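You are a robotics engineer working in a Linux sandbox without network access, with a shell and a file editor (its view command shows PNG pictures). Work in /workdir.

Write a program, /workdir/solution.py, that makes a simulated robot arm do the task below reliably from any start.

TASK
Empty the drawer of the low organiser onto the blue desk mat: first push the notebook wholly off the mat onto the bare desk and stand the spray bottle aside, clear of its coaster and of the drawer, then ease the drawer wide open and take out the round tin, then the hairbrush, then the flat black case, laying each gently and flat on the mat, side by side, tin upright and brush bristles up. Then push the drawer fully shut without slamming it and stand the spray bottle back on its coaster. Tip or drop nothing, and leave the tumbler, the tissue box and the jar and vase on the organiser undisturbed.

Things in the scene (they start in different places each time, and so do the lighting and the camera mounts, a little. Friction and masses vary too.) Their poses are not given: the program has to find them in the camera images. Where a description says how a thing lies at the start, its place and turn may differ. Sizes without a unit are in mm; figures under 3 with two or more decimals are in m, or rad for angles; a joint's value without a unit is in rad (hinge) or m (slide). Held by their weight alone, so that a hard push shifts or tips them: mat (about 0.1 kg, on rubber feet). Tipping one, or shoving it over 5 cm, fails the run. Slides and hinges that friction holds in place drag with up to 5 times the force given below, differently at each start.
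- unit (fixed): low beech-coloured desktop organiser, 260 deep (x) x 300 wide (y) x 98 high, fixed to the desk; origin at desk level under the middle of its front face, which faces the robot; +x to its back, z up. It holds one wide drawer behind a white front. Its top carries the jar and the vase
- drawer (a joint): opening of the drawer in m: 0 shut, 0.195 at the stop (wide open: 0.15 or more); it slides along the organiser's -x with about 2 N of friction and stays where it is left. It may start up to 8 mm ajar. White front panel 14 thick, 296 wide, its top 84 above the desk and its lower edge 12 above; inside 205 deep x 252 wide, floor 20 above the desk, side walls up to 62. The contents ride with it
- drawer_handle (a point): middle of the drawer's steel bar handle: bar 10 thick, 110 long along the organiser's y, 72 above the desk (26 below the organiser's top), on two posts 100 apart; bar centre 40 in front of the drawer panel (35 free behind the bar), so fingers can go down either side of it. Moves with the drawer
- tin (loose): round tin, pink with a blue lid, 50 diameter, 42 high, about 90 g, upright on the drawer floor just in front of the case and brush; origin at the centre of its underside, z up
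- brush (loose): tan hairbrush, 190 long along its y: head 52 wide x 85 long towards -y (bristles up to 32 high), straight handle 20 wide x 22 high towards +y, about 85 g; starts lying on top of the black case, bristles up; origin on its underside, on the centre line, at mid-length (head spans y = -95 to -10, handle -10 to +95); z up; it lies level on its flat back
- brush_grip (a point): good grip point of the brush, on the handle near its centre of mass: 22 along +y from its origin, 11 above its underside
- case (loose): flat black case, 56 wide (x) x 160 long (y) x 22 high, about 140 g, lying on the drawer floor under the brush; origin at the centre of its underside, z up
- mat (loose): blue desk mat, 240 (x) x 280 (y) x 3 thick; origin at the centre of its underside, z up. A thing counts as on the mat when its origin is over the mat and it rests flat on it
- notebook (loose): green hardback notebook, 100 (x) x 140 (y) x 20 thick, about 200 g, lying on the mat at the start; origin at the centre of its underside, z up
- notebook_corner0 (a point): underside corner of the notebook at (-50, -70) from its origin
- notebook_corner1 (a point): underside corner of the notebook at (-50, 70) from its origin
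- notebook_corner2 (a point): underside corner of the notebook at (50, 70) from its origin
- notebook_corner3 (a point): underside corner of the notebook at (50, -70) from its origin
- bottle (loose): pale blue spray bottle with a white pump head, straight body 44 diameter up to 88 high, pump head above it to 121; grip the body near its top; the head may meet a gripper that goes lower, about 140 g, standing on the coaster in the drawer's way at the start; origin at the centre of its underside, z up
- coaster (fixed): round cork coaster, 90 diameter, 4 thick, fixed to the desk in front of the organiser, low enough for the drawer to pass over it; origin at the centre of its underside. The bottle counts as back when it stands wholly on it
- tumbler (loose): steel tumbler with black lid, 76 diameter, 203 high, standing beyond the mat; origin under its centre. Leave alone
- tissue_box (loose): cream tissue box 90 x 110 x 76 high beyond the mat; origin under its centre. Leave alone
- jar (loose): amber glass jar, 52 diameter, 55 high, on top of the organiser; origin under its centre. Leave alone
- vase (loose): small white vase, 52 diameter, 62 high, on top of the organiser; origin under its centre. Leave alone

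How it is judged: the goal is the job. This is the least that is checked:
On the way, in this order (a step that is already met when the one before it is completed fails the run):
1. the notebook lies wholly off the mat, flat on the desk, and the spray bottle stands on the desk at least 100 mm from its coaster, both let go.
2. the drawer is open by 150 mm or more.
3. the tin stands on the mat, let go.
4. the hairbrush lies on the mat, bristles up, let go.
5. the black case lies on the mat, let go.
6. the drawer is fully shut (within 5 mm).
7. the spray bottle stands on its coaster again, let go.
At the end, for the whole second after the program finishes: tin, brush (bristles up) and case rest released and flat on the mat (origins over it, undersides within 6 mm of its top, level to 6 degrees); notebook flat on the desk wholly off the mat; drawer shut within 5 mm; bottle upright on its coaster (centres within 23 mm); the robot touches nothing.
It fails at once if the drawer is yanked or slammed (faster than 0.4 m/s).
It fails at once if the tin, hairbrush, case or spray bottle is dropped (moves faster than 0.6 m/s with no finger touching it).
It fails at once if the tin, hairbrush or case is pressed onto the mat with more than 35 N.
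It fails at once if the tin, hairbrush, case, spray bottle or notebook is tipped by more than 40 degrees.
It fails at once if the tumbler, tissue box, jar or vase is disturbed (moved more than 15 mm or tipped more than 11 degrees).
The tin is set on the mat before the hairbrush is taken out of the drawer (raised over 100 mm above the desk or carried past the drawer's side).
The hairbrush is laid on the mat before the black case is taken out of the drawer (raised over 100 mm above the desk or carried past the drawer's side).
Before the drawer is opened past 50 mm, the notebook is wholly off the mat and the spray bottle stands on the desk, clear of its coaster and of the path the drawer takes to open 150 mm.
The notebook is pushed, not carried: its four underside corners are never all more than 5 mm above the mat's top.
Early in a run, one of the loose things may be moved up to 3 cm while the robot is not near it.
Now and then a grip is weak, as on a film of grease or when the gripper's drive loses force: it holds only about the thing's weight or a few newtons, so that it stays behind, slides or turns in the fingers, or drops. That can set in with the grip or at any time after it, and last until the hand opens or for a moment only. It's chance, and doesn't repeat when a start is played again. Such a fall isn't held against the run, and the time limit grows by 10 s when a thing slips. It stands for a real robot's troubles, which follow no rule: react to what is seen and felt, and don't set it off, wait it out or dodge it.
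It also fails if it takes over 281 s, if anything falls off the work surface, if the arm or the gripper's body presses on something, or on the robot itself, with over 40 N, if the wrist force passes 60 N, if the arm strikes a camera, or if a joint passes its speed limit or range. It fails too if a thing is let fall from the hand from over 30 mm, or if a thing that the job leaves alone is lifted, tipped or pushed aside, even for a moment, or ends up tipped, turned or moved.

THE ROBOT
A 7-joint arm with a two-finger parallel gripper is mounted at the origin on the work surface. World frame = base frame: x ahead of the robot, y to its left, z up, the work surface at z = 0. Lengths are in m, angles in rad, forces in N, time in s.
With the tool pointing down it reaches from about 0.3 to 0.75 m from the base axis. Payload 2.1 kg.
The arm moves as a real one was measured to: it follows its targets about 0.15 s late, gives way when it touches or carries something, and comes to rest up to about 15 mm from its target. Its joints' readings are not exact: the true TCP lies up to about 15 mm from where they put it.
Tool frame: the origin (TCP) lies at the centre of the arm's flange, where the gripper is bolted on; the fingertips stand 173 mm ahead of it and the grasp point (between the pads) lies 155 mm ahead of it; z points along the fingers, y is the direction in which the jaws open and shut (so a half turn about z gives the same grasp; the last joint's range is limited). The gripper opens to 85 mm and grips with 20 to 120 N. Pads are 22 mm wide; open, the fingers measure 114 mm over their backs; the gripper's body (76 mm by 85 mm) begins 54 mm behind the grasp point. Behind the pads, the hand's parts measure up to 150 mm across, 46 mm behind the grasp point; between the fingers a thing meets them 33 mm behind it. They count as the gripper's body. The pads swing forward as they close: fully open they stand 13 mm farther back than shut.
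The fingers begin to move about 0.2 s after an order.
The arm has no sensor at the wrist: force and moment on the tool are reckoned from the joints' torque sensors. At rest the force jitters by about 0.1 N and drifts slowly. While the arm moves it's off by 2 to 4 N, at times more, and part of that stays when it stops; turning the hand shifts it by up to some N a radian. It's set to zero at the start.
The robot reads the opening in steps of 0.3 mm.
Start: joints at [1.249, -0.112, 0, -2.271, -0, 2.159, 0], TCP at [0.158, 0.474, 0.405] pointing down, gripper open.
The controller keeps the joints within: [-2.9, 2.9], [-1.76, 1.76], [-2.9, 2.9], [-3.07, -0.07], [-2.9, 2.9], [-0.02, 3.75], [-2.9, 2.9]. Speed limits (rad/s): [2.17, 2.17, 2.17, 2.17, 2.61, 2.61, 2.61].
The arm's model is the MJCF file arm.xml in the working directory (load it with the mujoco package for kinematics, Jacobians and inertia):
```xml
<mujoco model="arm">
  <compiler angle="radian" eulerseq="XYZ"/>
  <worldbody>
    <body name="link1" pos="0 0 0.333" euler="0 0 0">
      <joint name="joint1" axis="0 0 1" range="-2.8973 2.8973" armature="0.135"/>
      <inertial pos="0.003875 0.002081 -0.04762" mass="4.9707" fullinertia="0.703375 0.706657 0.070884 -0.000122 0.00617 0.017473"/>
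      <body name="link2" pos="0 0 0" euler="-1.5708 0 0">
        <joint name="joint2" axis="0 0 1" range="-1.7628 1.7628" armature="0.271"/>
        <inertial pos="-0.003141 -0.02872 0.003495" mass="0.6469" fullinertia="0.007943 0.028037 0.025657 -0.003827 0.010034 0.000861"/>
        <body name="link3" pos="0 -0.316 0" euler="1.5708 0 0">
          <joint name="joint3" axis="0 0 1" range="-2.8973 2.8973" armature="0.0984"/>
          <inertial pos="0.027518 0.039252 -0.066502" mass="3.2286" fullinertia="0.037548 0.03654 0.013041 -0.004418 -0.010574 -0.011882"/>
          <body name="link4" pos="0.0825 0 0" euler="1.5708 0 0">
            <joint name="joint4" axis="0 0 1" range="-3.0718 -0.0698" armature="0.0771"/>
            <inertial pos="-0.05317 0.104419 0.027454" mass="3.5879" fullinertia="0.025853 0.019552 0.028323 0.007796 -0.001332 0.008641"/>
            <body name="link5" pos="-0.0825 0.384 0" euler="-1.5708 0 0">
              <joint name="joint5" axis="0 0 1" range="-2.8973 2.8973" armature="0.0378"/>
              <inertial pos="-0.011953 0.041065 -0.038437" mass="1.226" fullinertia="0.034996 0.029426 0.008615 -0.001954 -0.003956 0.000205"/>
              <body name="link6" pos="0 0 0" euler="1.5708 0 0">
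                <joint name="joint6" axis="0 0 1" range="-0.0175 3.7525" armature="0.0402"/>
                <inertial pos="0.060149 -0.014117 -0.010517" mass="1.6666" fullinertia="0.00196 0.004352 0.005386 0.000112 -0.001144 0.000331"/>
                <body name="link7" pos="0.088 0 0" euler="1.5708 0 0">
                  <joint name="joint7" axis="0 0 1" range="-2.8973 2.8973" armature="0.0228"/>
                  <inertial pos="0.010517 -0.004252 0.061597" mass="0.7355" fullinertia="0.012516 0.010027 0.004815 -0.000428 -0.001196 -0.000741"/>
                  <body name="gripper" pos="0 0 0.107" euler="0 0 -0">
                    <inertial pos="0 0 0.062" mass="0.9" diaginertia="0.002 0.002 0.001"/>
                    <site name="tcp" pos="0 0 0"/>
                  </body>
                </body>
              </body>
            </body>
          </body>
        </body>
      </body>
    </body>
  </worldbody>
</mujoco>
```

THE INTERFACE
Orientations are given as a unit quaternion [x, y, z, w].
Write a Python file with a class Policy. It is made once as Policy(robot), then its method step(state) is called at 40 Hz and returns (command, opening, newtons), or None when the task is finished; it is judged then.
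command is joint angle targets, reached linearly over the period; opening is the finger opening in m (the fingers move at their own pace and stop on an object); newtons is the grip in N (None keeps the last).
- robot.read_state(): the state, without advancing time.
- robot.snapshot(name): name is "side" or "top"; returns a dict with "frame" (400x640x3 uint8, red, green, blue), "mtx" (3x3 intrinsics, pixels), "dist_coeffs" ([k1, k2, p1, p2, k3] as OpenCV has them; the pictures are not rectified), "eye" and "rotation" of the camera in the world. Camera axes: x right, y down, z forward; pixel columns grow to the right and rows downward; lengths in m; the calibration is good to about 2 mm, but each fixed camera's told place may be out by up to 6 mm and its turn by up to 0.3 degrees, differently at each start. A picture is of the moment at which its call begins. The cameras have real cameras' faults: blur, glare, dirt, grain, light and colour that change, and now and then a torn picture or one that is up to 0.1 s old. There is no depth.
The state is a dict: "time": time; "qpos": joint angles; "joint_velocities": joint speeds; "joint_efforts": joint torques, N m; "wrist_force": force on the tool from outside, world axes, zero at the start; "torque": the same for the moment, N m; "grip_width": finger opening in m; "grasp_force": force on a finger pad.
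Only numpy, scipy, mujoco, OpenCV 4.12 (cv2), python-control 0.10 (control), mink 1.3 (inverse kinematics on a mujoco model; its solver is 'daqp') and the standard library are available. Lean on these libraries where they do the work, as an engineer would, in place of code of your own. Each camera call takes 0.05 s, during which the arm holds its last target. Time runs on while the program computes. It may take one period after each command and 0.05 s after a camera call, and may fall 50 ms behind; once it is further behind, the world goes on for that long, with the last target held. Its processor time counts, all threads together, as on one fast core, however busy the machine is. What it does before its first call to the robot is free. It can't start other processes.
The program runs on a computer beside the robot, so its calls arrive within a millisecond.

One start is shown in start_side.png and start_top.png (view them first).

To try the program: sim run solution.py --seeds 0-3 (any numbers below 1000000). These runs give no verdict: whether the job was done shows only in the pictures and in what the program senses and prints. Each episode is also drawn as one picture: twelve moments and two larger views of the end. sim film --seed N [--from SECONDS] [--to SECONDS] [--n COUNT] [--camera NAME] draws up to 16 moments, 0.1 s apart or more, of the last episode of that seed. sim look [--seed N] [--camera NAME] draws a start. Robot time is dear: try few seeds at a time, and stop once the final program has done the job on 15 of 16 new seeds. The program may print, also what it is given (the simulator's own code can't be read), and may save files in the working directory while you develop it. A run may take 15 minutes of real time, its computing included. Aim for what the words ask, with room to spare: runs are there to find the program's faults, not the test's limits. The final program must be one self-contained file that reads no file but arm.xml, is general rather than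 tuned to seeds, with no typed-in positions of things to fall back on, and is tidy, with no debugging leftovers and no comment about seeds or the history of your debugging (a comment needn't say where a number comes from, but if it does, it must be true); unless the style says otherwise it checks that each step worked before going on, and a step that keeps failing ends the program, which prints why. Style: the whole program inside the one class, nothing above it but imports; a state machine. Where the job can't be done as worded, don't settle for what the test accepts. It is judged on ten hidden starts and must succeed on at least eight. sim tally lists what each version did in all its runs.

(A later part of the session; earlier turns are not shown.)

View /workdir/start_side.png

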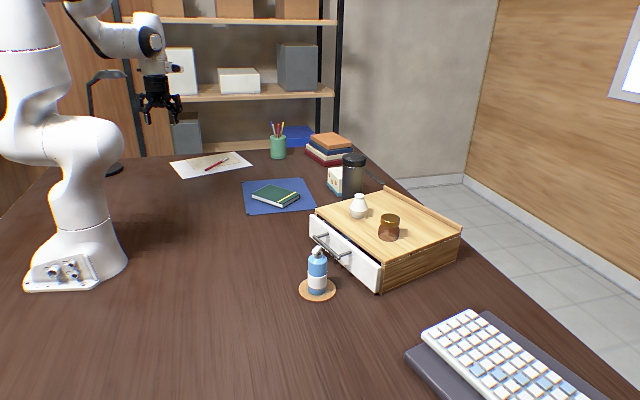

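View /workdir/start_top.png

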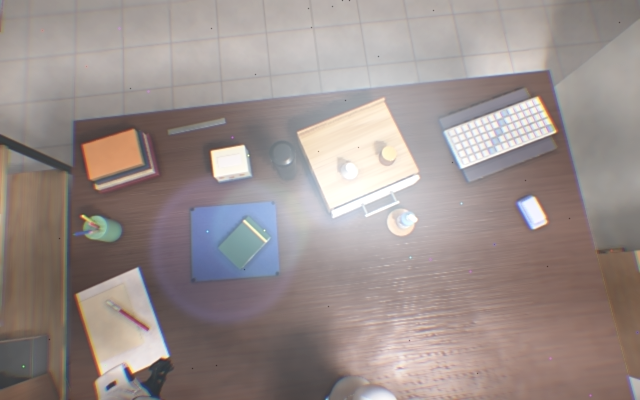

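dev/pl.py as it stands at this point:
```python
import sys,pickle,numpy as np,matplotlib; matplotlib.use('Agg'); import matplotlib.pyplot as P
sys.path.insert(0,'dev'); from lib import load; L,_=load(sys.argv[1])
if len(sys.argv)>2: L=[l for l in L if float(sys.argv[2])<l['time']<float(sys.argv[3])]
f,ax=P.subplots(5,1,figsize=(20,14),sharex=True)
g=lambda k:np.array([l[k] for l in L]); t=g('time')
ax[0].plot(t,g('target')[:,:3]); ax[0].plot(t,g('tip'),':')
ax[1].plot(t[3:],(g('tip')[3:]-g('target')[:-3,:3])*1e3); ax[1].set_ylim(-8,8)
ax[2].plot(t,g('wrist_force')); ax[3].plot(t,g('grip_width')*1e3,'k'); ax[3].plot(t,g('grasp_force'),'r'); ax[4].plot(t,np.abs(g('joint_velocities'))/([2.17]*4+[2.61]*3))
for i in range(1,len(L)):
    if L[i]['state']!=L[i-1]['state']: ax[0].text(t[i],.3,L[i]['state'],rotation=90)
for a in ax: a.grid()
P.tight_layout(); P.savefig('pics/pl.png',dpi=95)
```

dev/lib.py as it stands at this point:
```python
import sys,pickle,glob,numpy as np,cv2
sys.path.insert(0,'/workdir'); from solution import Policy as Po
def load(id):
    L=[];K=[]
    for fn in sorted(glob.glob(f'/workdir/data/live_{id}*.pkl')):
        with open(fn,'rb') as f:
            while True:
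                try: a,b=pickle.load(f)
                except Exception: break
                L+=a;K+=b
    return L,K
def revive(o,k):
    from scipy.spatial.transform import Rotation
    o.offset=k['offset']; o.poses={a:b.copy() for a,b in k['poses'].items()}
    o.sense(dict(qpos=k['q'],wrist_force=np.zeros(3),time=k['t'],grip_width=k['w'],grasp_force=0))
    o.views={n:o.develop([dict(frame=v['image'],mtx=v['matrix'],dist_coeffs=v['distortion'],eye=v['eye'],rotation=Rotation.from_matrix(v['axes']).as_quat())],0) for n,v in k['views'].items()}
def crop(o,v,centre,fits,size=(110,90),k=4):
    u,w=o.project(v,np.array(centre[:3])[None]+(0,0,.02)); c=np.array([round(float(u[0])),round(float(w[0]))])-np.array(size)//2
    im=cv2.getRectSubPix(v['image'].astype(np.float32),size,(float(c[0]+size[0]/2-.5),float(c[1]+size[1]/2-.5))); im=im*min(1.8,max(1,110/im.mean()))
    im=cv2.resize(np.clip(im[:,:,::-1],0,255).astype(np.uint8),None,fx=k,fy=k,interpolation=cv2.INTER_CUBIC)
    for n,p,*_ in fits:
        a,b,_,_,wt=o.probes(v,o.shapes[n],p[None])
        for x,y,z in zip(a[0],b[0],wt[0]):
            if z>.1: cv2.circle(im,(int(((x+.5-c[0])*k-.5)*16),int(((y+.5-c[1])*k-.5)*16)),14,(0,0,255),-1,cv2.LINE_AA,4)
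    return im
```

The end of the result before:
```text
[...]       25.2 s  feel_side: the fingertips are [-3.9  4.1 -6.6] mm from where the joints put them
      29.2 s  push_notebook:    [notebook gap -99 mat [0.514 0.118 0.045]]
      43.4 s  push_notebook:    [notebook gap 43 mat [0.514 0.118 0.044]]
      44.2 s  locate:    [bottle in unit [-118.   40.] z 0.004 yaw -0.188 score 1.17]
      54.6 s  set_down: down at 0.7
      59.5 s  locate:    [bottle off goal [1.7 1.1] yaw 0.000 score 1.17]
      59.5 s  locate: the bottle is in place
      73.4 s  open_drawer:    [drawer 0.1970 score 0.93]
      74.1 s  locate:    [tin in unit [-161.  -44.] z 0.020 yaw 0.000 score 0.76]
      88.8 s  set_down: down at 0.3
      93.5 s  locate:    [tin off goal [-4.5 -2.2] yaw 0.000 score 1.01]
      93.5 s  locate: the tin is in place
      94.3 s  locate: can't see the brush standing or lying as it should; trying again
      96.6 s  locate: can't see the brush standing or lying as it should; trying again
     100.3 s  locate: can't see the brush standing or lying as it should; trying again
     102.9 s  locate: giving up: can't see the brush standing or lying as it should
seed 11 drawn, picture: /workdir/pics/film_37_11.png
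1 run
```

```bash
cd /workdir; python3 dev/pl.py 344679 48 57; sim film --seed 5 --from 49.5 --to 57 --n 16; cat > dev/sh.py <<'E'
import sys; sys.path.insert(0,'dev'); from lib import *
o=Po(None); ims=[]
for a in sys.argv[1:]:
    id,t=a.split(':'); L,K=load(id); k=min(K,key=lambda k:abs(k['t']-float(t))); f=k['fits'][-1]; print(a,k['t'],[(n,p.round(3),round(s,2)) for n,p,s in k['fits']])
    ims.append(np.hstack([crop(o,v,f[1],[f],(120,100),4) for v in k['views'].values()]))
if len(ims)%2: ims.append(ims[0]*0)
cv2.imwrite('pics/z.png',np.vstack([np.hstack(ims[i:i+2]) for i in range(0,len(ims),2)]))
E
python3 dev/sh.py 344679:60 371845:135 371845:137 341687:74 341687:94 341687:100
```

View /workdir/pics/pl.png

View /workdir/pics/z.png

View /workdir/pics/part_1_5.png

```text
picture: /workdir/pics/part_1_5.png
344679:60 60.0167 [('bottle', array([ 0.41 , -0.519,  0.   ,  0.   ,  0.   ]), 0.61)]
371845:135 135.0167 [('mat', array([0.574, 0.189, 0.   , 0.032, 0.   ]), 0.23), ('case_on_mat', array([ 0.6  ,  0.09 ,  0.003, -1.56 ,  0.   ]), 0.45)]
371845:137 137.1333 [('mat', array([ 0.574,  0.189,  0.   , -0.   ,  0.   ]), 0.23), ('case_on_mat', array([ 0.569,  0.174,  0.003, -1.574,  0.   ]), 0.7)]
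341687:74 74.1167 [('mat', array([0.514, 0.12 , 0.   , 0.043, 0.   ]), 0.87), ('tin', array([ 0.466, -0.28 ,  0.02 ,  0.188,  0.   ]), 0.76)]
341687:94 94.3333 [('mat', array([0.515, 0.119, 0.   , 0.041, 0.   ]), 0.75), ('brush', array([ 0.517, -0.251,  0.042,  0.312,  0.   ]), 0.45)]
341687:100 100.2833 [('mat', array([0.515, 0.119, 0.   , 0.046, 0.   ]), 0.77), ('brush', array([ 0.518, -0.251,  0.042,  0.302,  0.   ]), 0.53)]
```

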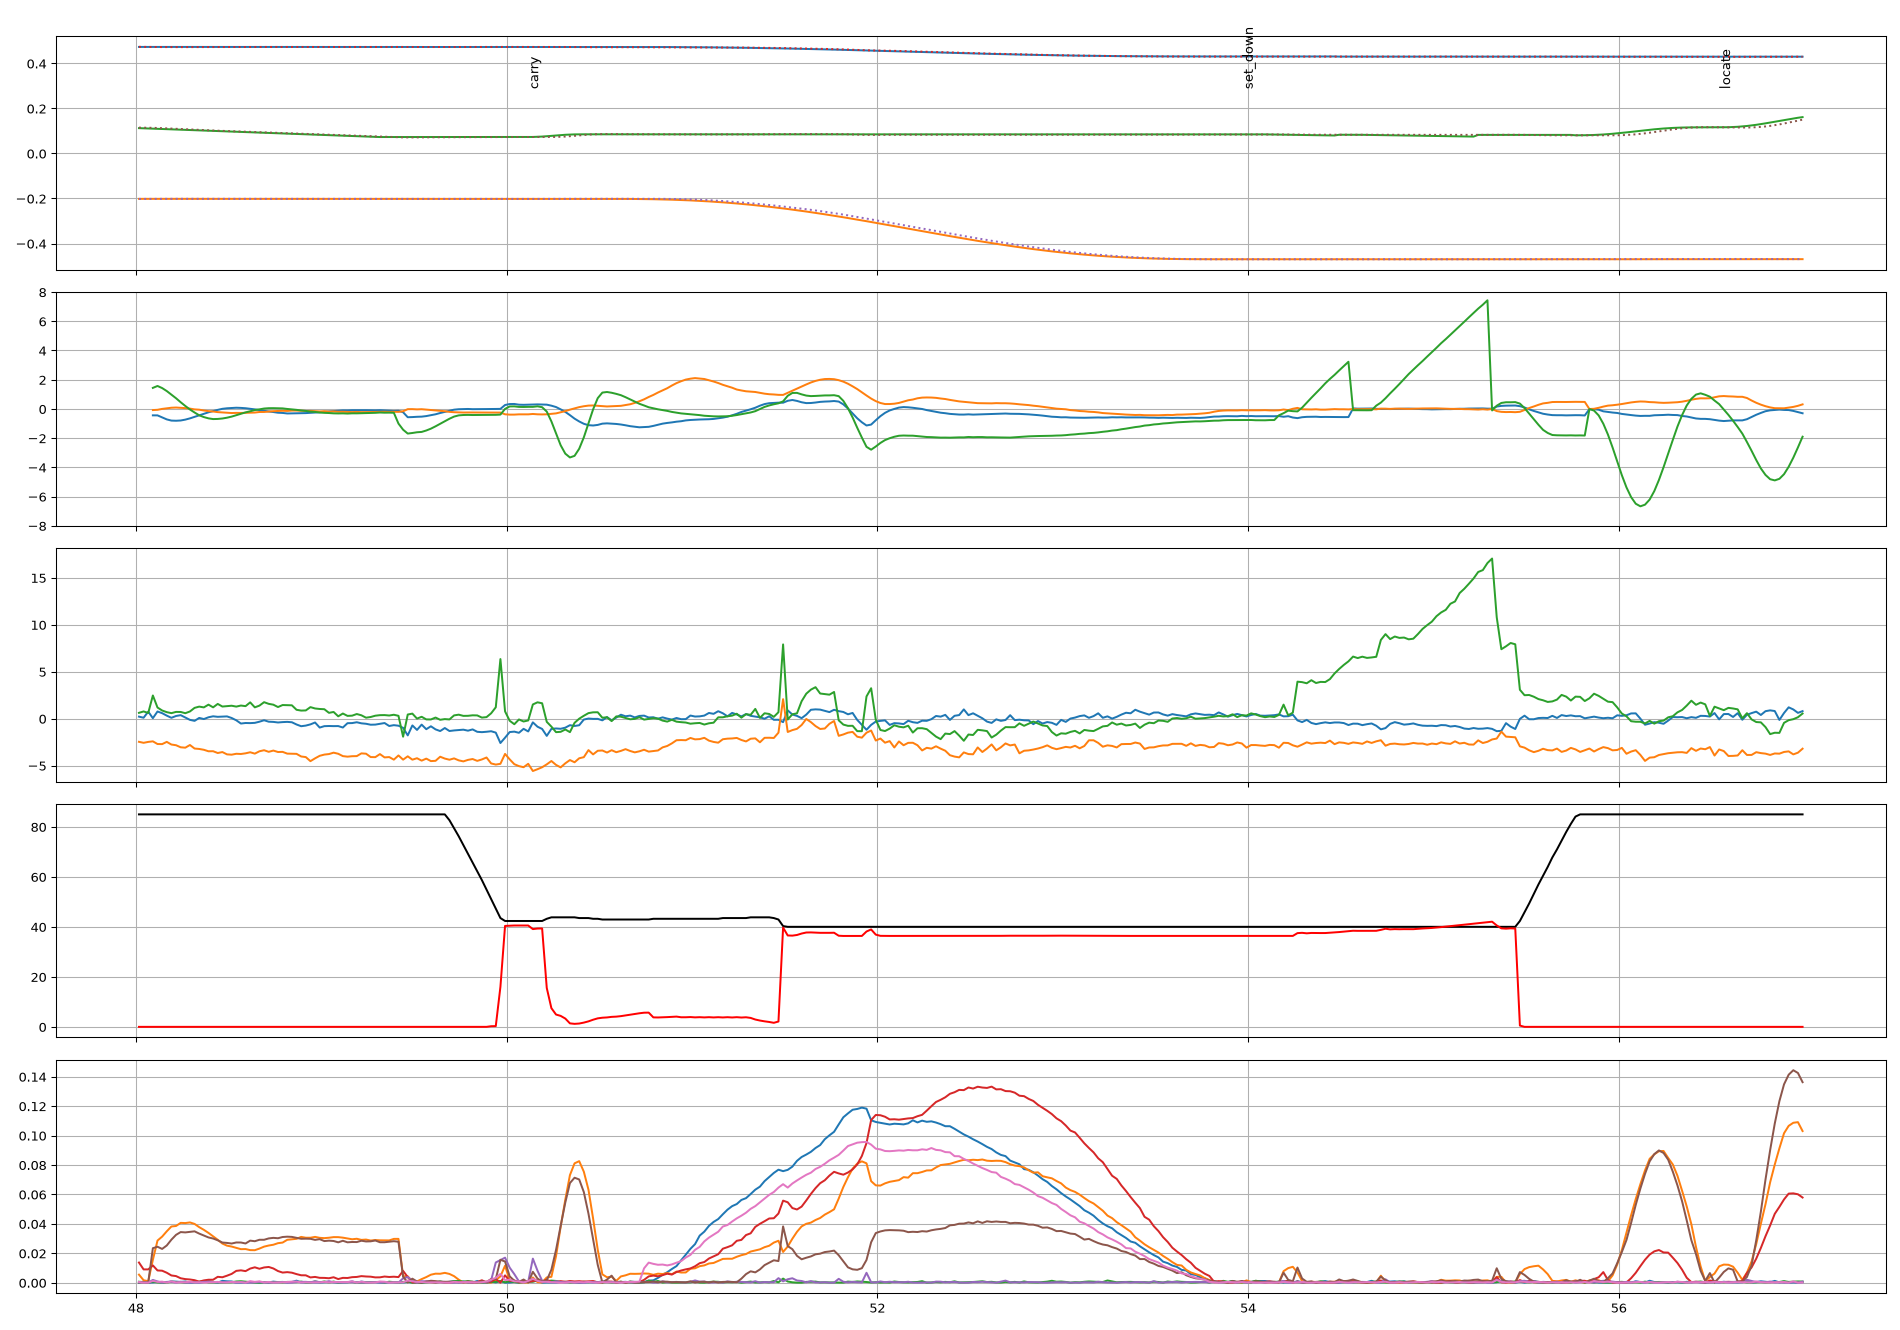

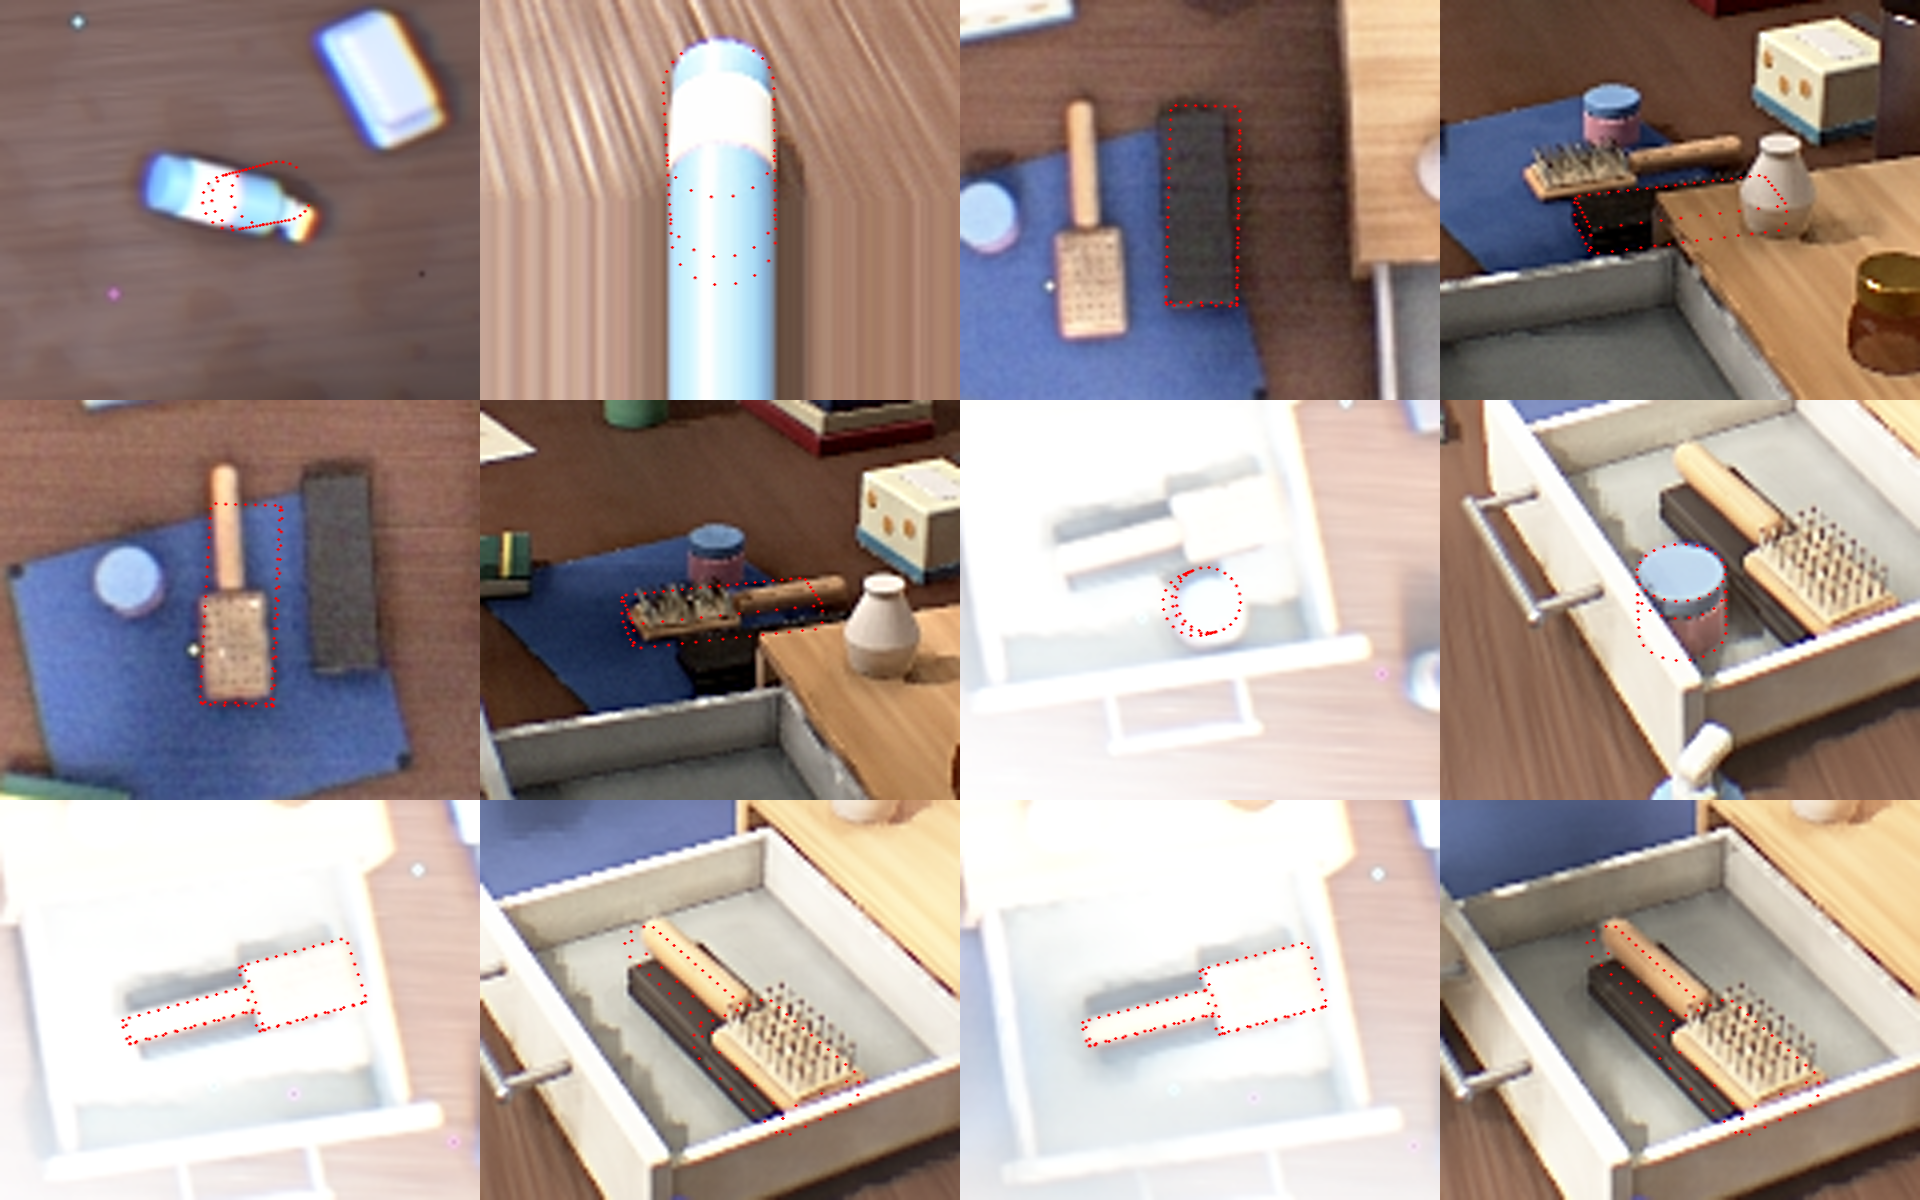

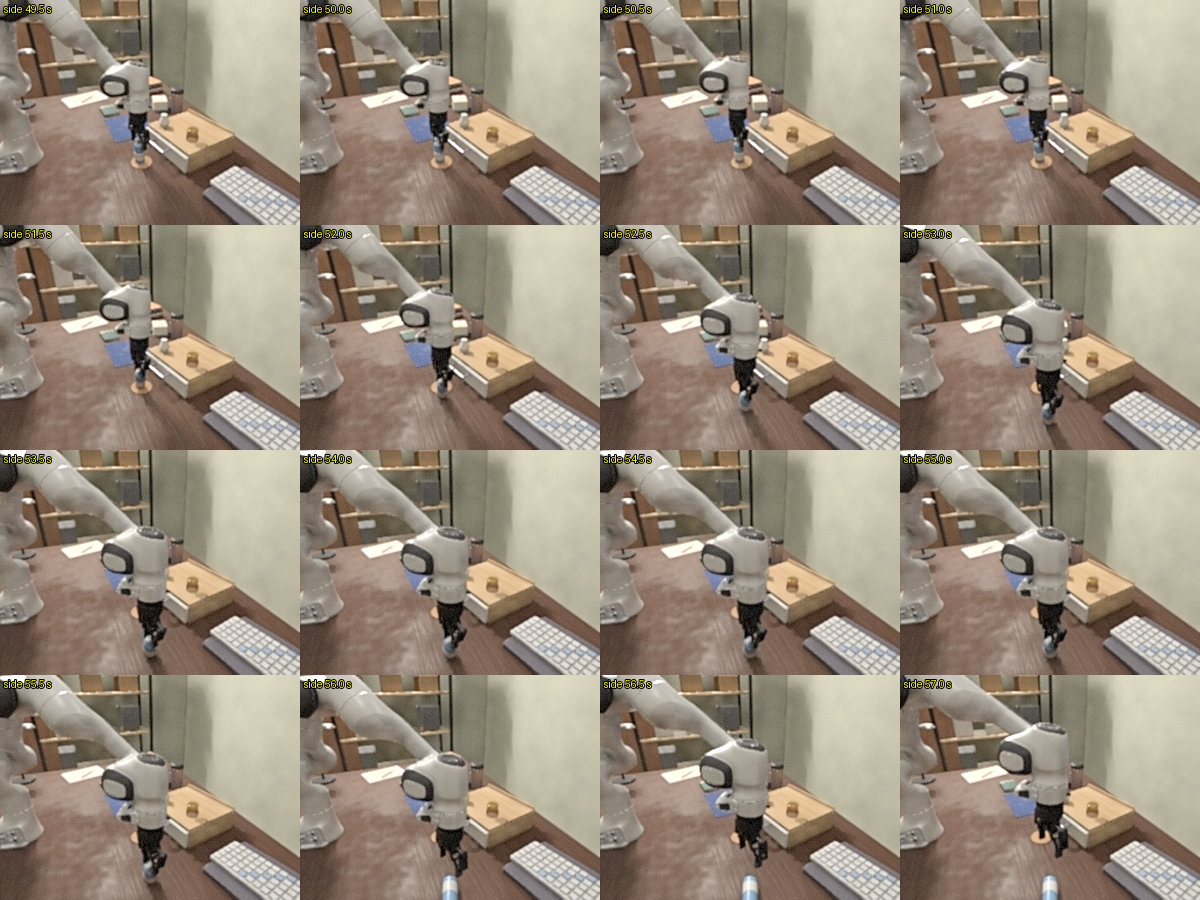

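```bash
cd /workdir; python3 dev/pl.py 371845 32 44; sim film --seed 6 --from 34.5 --to 42 --n 16 --camera side; python3 - <<'E'
import sys; sys.path.insert(0,'dev'); from lib import *
for id in (371845,359184,335781,344679,341687):
    L,K=load(id); print(id,[(round(k['t']),f[1][[0,1,3]].round(3).tolist(),round(f[2],2)) for k in K for f in k['fits'] if f[0]=='mat'][:5])
    S=[l for l in L if l['state']=='push_notebook' and l['tip'][2]<.012]; print(np.array([l['grasp_force'] for l in S])[::8].round(1), np.array([l['tip'][2] for l in S])[::16].round(4),S[0]['opening'])
E
```

View /workdir/pics/pl.png

View /workdir/pics/part_2_6.png

```text
picture: /workdir/pics/part_2_6.png
371845 [(1, [0.597, 0.17, 0.111], 1.31), (1, [0.595, 0.169, 0.106], 1.33), (29, [0.594, 0.169, 0.1], 1.31), (46, [0.559, 0.204, 0.23], 0.46), (76, [0.574, 0.189, -0.0], 0.24)]
[0.  0.  0.  0.  0.  0.  0.  0.  0.  0.5 0.5 0.5 0.5 0.5 0.5 0.5 0.5 0.4
 0.7 0.7 0.7 0.7 0.9 1.  1.  1.  1.  1.  1.  1.  1.  0.9 0.9 0.9 0.9 0.1
 0.  0. ] [0.0117 0.0054 0.0056 0.0064 0.0064 0.0063 0.0064 0.0064 0.0064 0.0061
 0.0059 0.0059 0.0066 0.0065 0.0064 0.0063 0.0062 0.0063 0.0048] 0.057
359184 [(1, [0.554, 0.113, -0.045], 1.32), (1, [0.554, 0.113, -0.051], 1.31), (31, [0.554, 0.113, -0.051], 1.29), (45, [0.554, 0.113, -0.051], 1.3), (79, [0.554, 0.113, -0.049], 1.3)]
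[0.  0.  0.  0.  0.  0.  0.  0.  0.4 0.4 0.3 0.3 0.4 0.6 0.3 0.2 0.3 0.3
 0.3 0.2 0.2 0.2 0.  0.  0. ] [ 0.0114 -0.0002 -0.0009 -0.0011 -0.0006 -0.0009 -0.001  -0.0012 -0.0012
 -0.0008 -0.0008 -0.0007  0.0006] 0.08
335781 [(1, [0.476, 0.158, 0.003], 1.42), (1, [0.475, 0.159, 0.002], 1.43), (31, [0.474, 0.159, -0.0], 1.41), (46, [0.475, 0.159, 0.002], 1.42), (77, [0.474, 0.16, -0.006], 1.33)]
[0.  0.  0.  0.  0.  0.  0.  0.  0.  0.5 0.4 0.4 0.4 0.5 0.5 0.8 0.3 0.3
 0.4 0.9 0.4 0.4 0.4 0.4 0.3 0.1 0.2 0.  0.  0. ] [ 0.0118  0.0017 -0.0006 -0.0001 -0.0006 -0.0006 -0.0005 -0.0004 -0.0001
 -0.0005 -0.0004 -0.0004 -0.0003 -0.0002 -0.0008] 0.08
344679 [(1, [0.514, 0.132, 0.07], 1.27), (1, [0.514, 0.131, 0.077], 1.27), (30, [0.513, 0.131, 0.077], 1.25), (44, [0.513, 0.13, 0.077], 1.27)]
[0.  0.  0.  0.  0.  0.  0.  0.5 0.4 0.4 0.5 0.5 0.5 0.6 0.7 0.6 0.6 0.5
 0.4 0.4 0.4 0.4 0.3 0.3 0.  0.  0. ] [0.0115 0.0053 0.0055 0.0059 0.006  0.0063 0.0064 0.0068 0.0063 0.0059
 0.006  0.0061 0.0062 0.0066] 0.057
341687 [(1, [0.514, 0.119, 0.046], 1.17), (1, [0.514, 0.119, 0.046], 1.16), (29, [0.514, 0.118, 0.045], 1.13), (43, [0.514, 0.118, 0.044], 1.13), (74, [0.514, 0.12, 0.043], 0.87)]
[0.  0.  0.  0.  0.  0.  0.  0.2 0.3 0.3 0.3 0.2 0.3 0.3 0.2 0.2 0.2 0.2
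 0.2 0.2 0.2 0.2 0.2 0.  0.  0. ] [ 0.0118  0.0007 -0.001  -0.001  -0.0007 -0.0009 -0.001  -0.0002 -0.001
 -0.0008 -0.0006 -0.0006 -0.0007] 0.08
```

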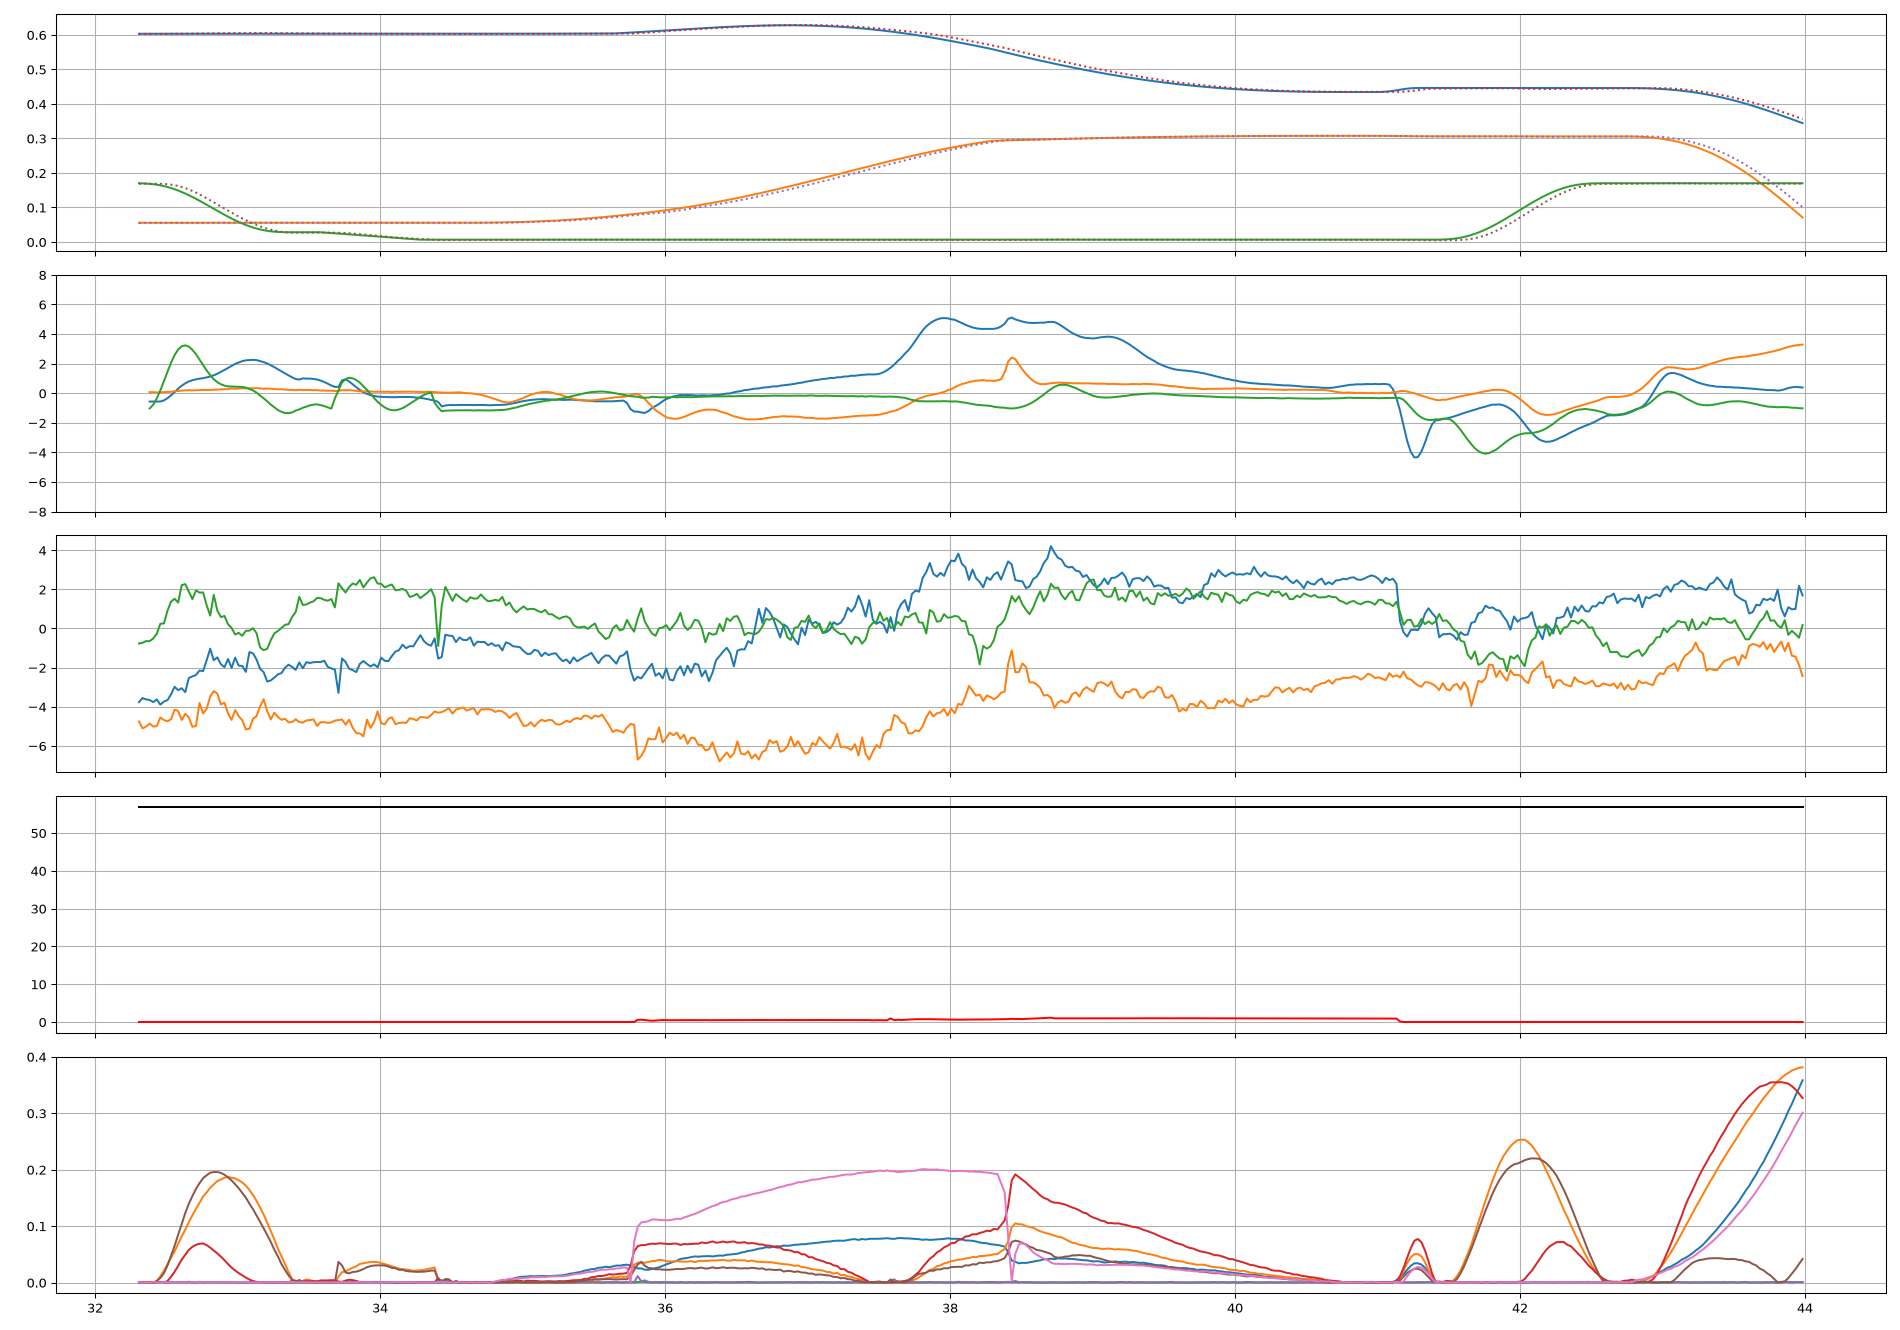

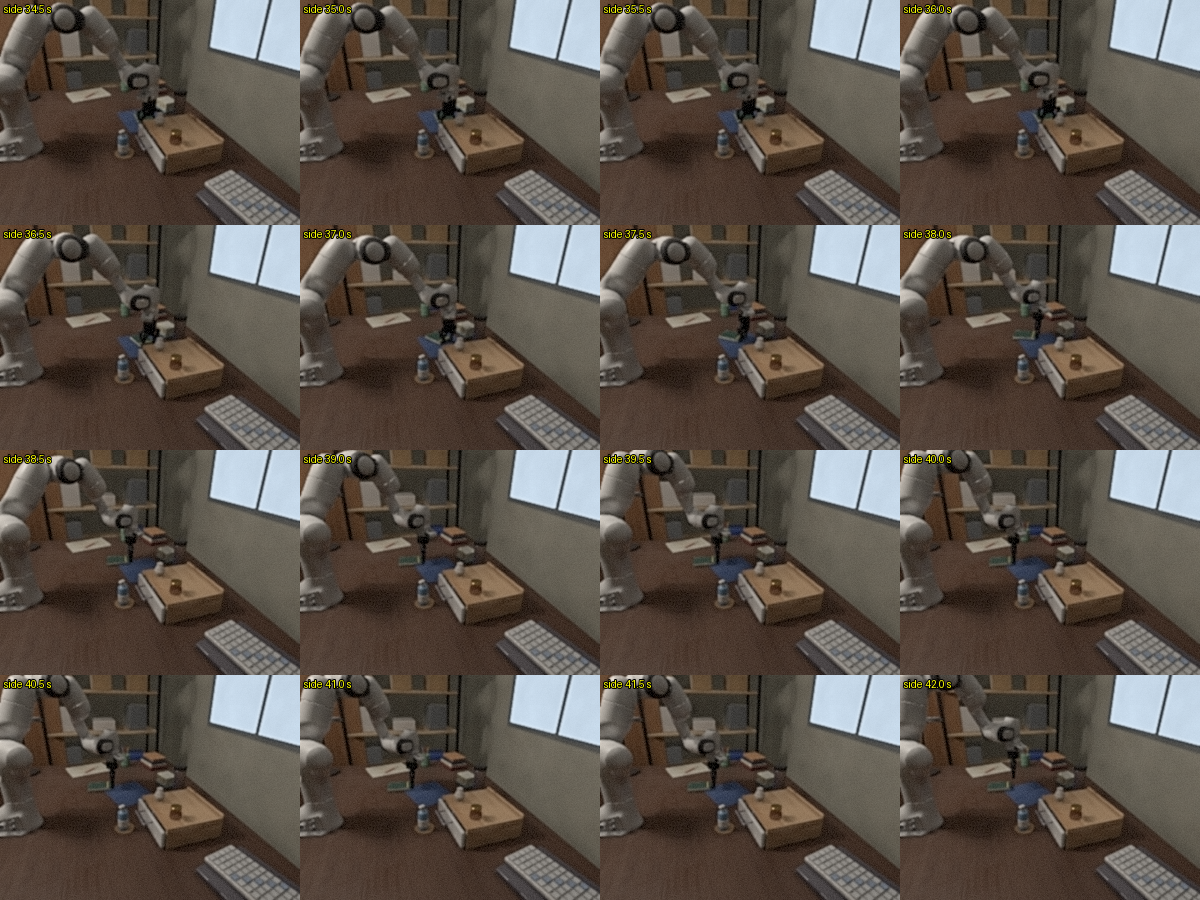

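```bash
cd /workdir; sim film --seed 6 --from 36.5 --to 42.5 --n 12 --camera top; python3 - <<'E'
import sys; sys.path.insert(0,'dev'); from lib import *
o=Po(None); L,K=load(371845); ims=[]
for t in (29,46):
    k=min(K,key=lambda k:abs(k['t']-t)); ims.append(crop(o,k['views']['top'],(.53,.22,0),[f for f in k['fits'] if f[0]=='notebook']+[('mat',k['poses']['mat'])],(190,170),5))
cv2.imwrite('pics/z.png',np.hstack(ims))
E
```

View /workdir/pics/z.png

View /workdir/pics/part_3_6.png

```text
picture: /workdir/pics/part_3_6.png
```

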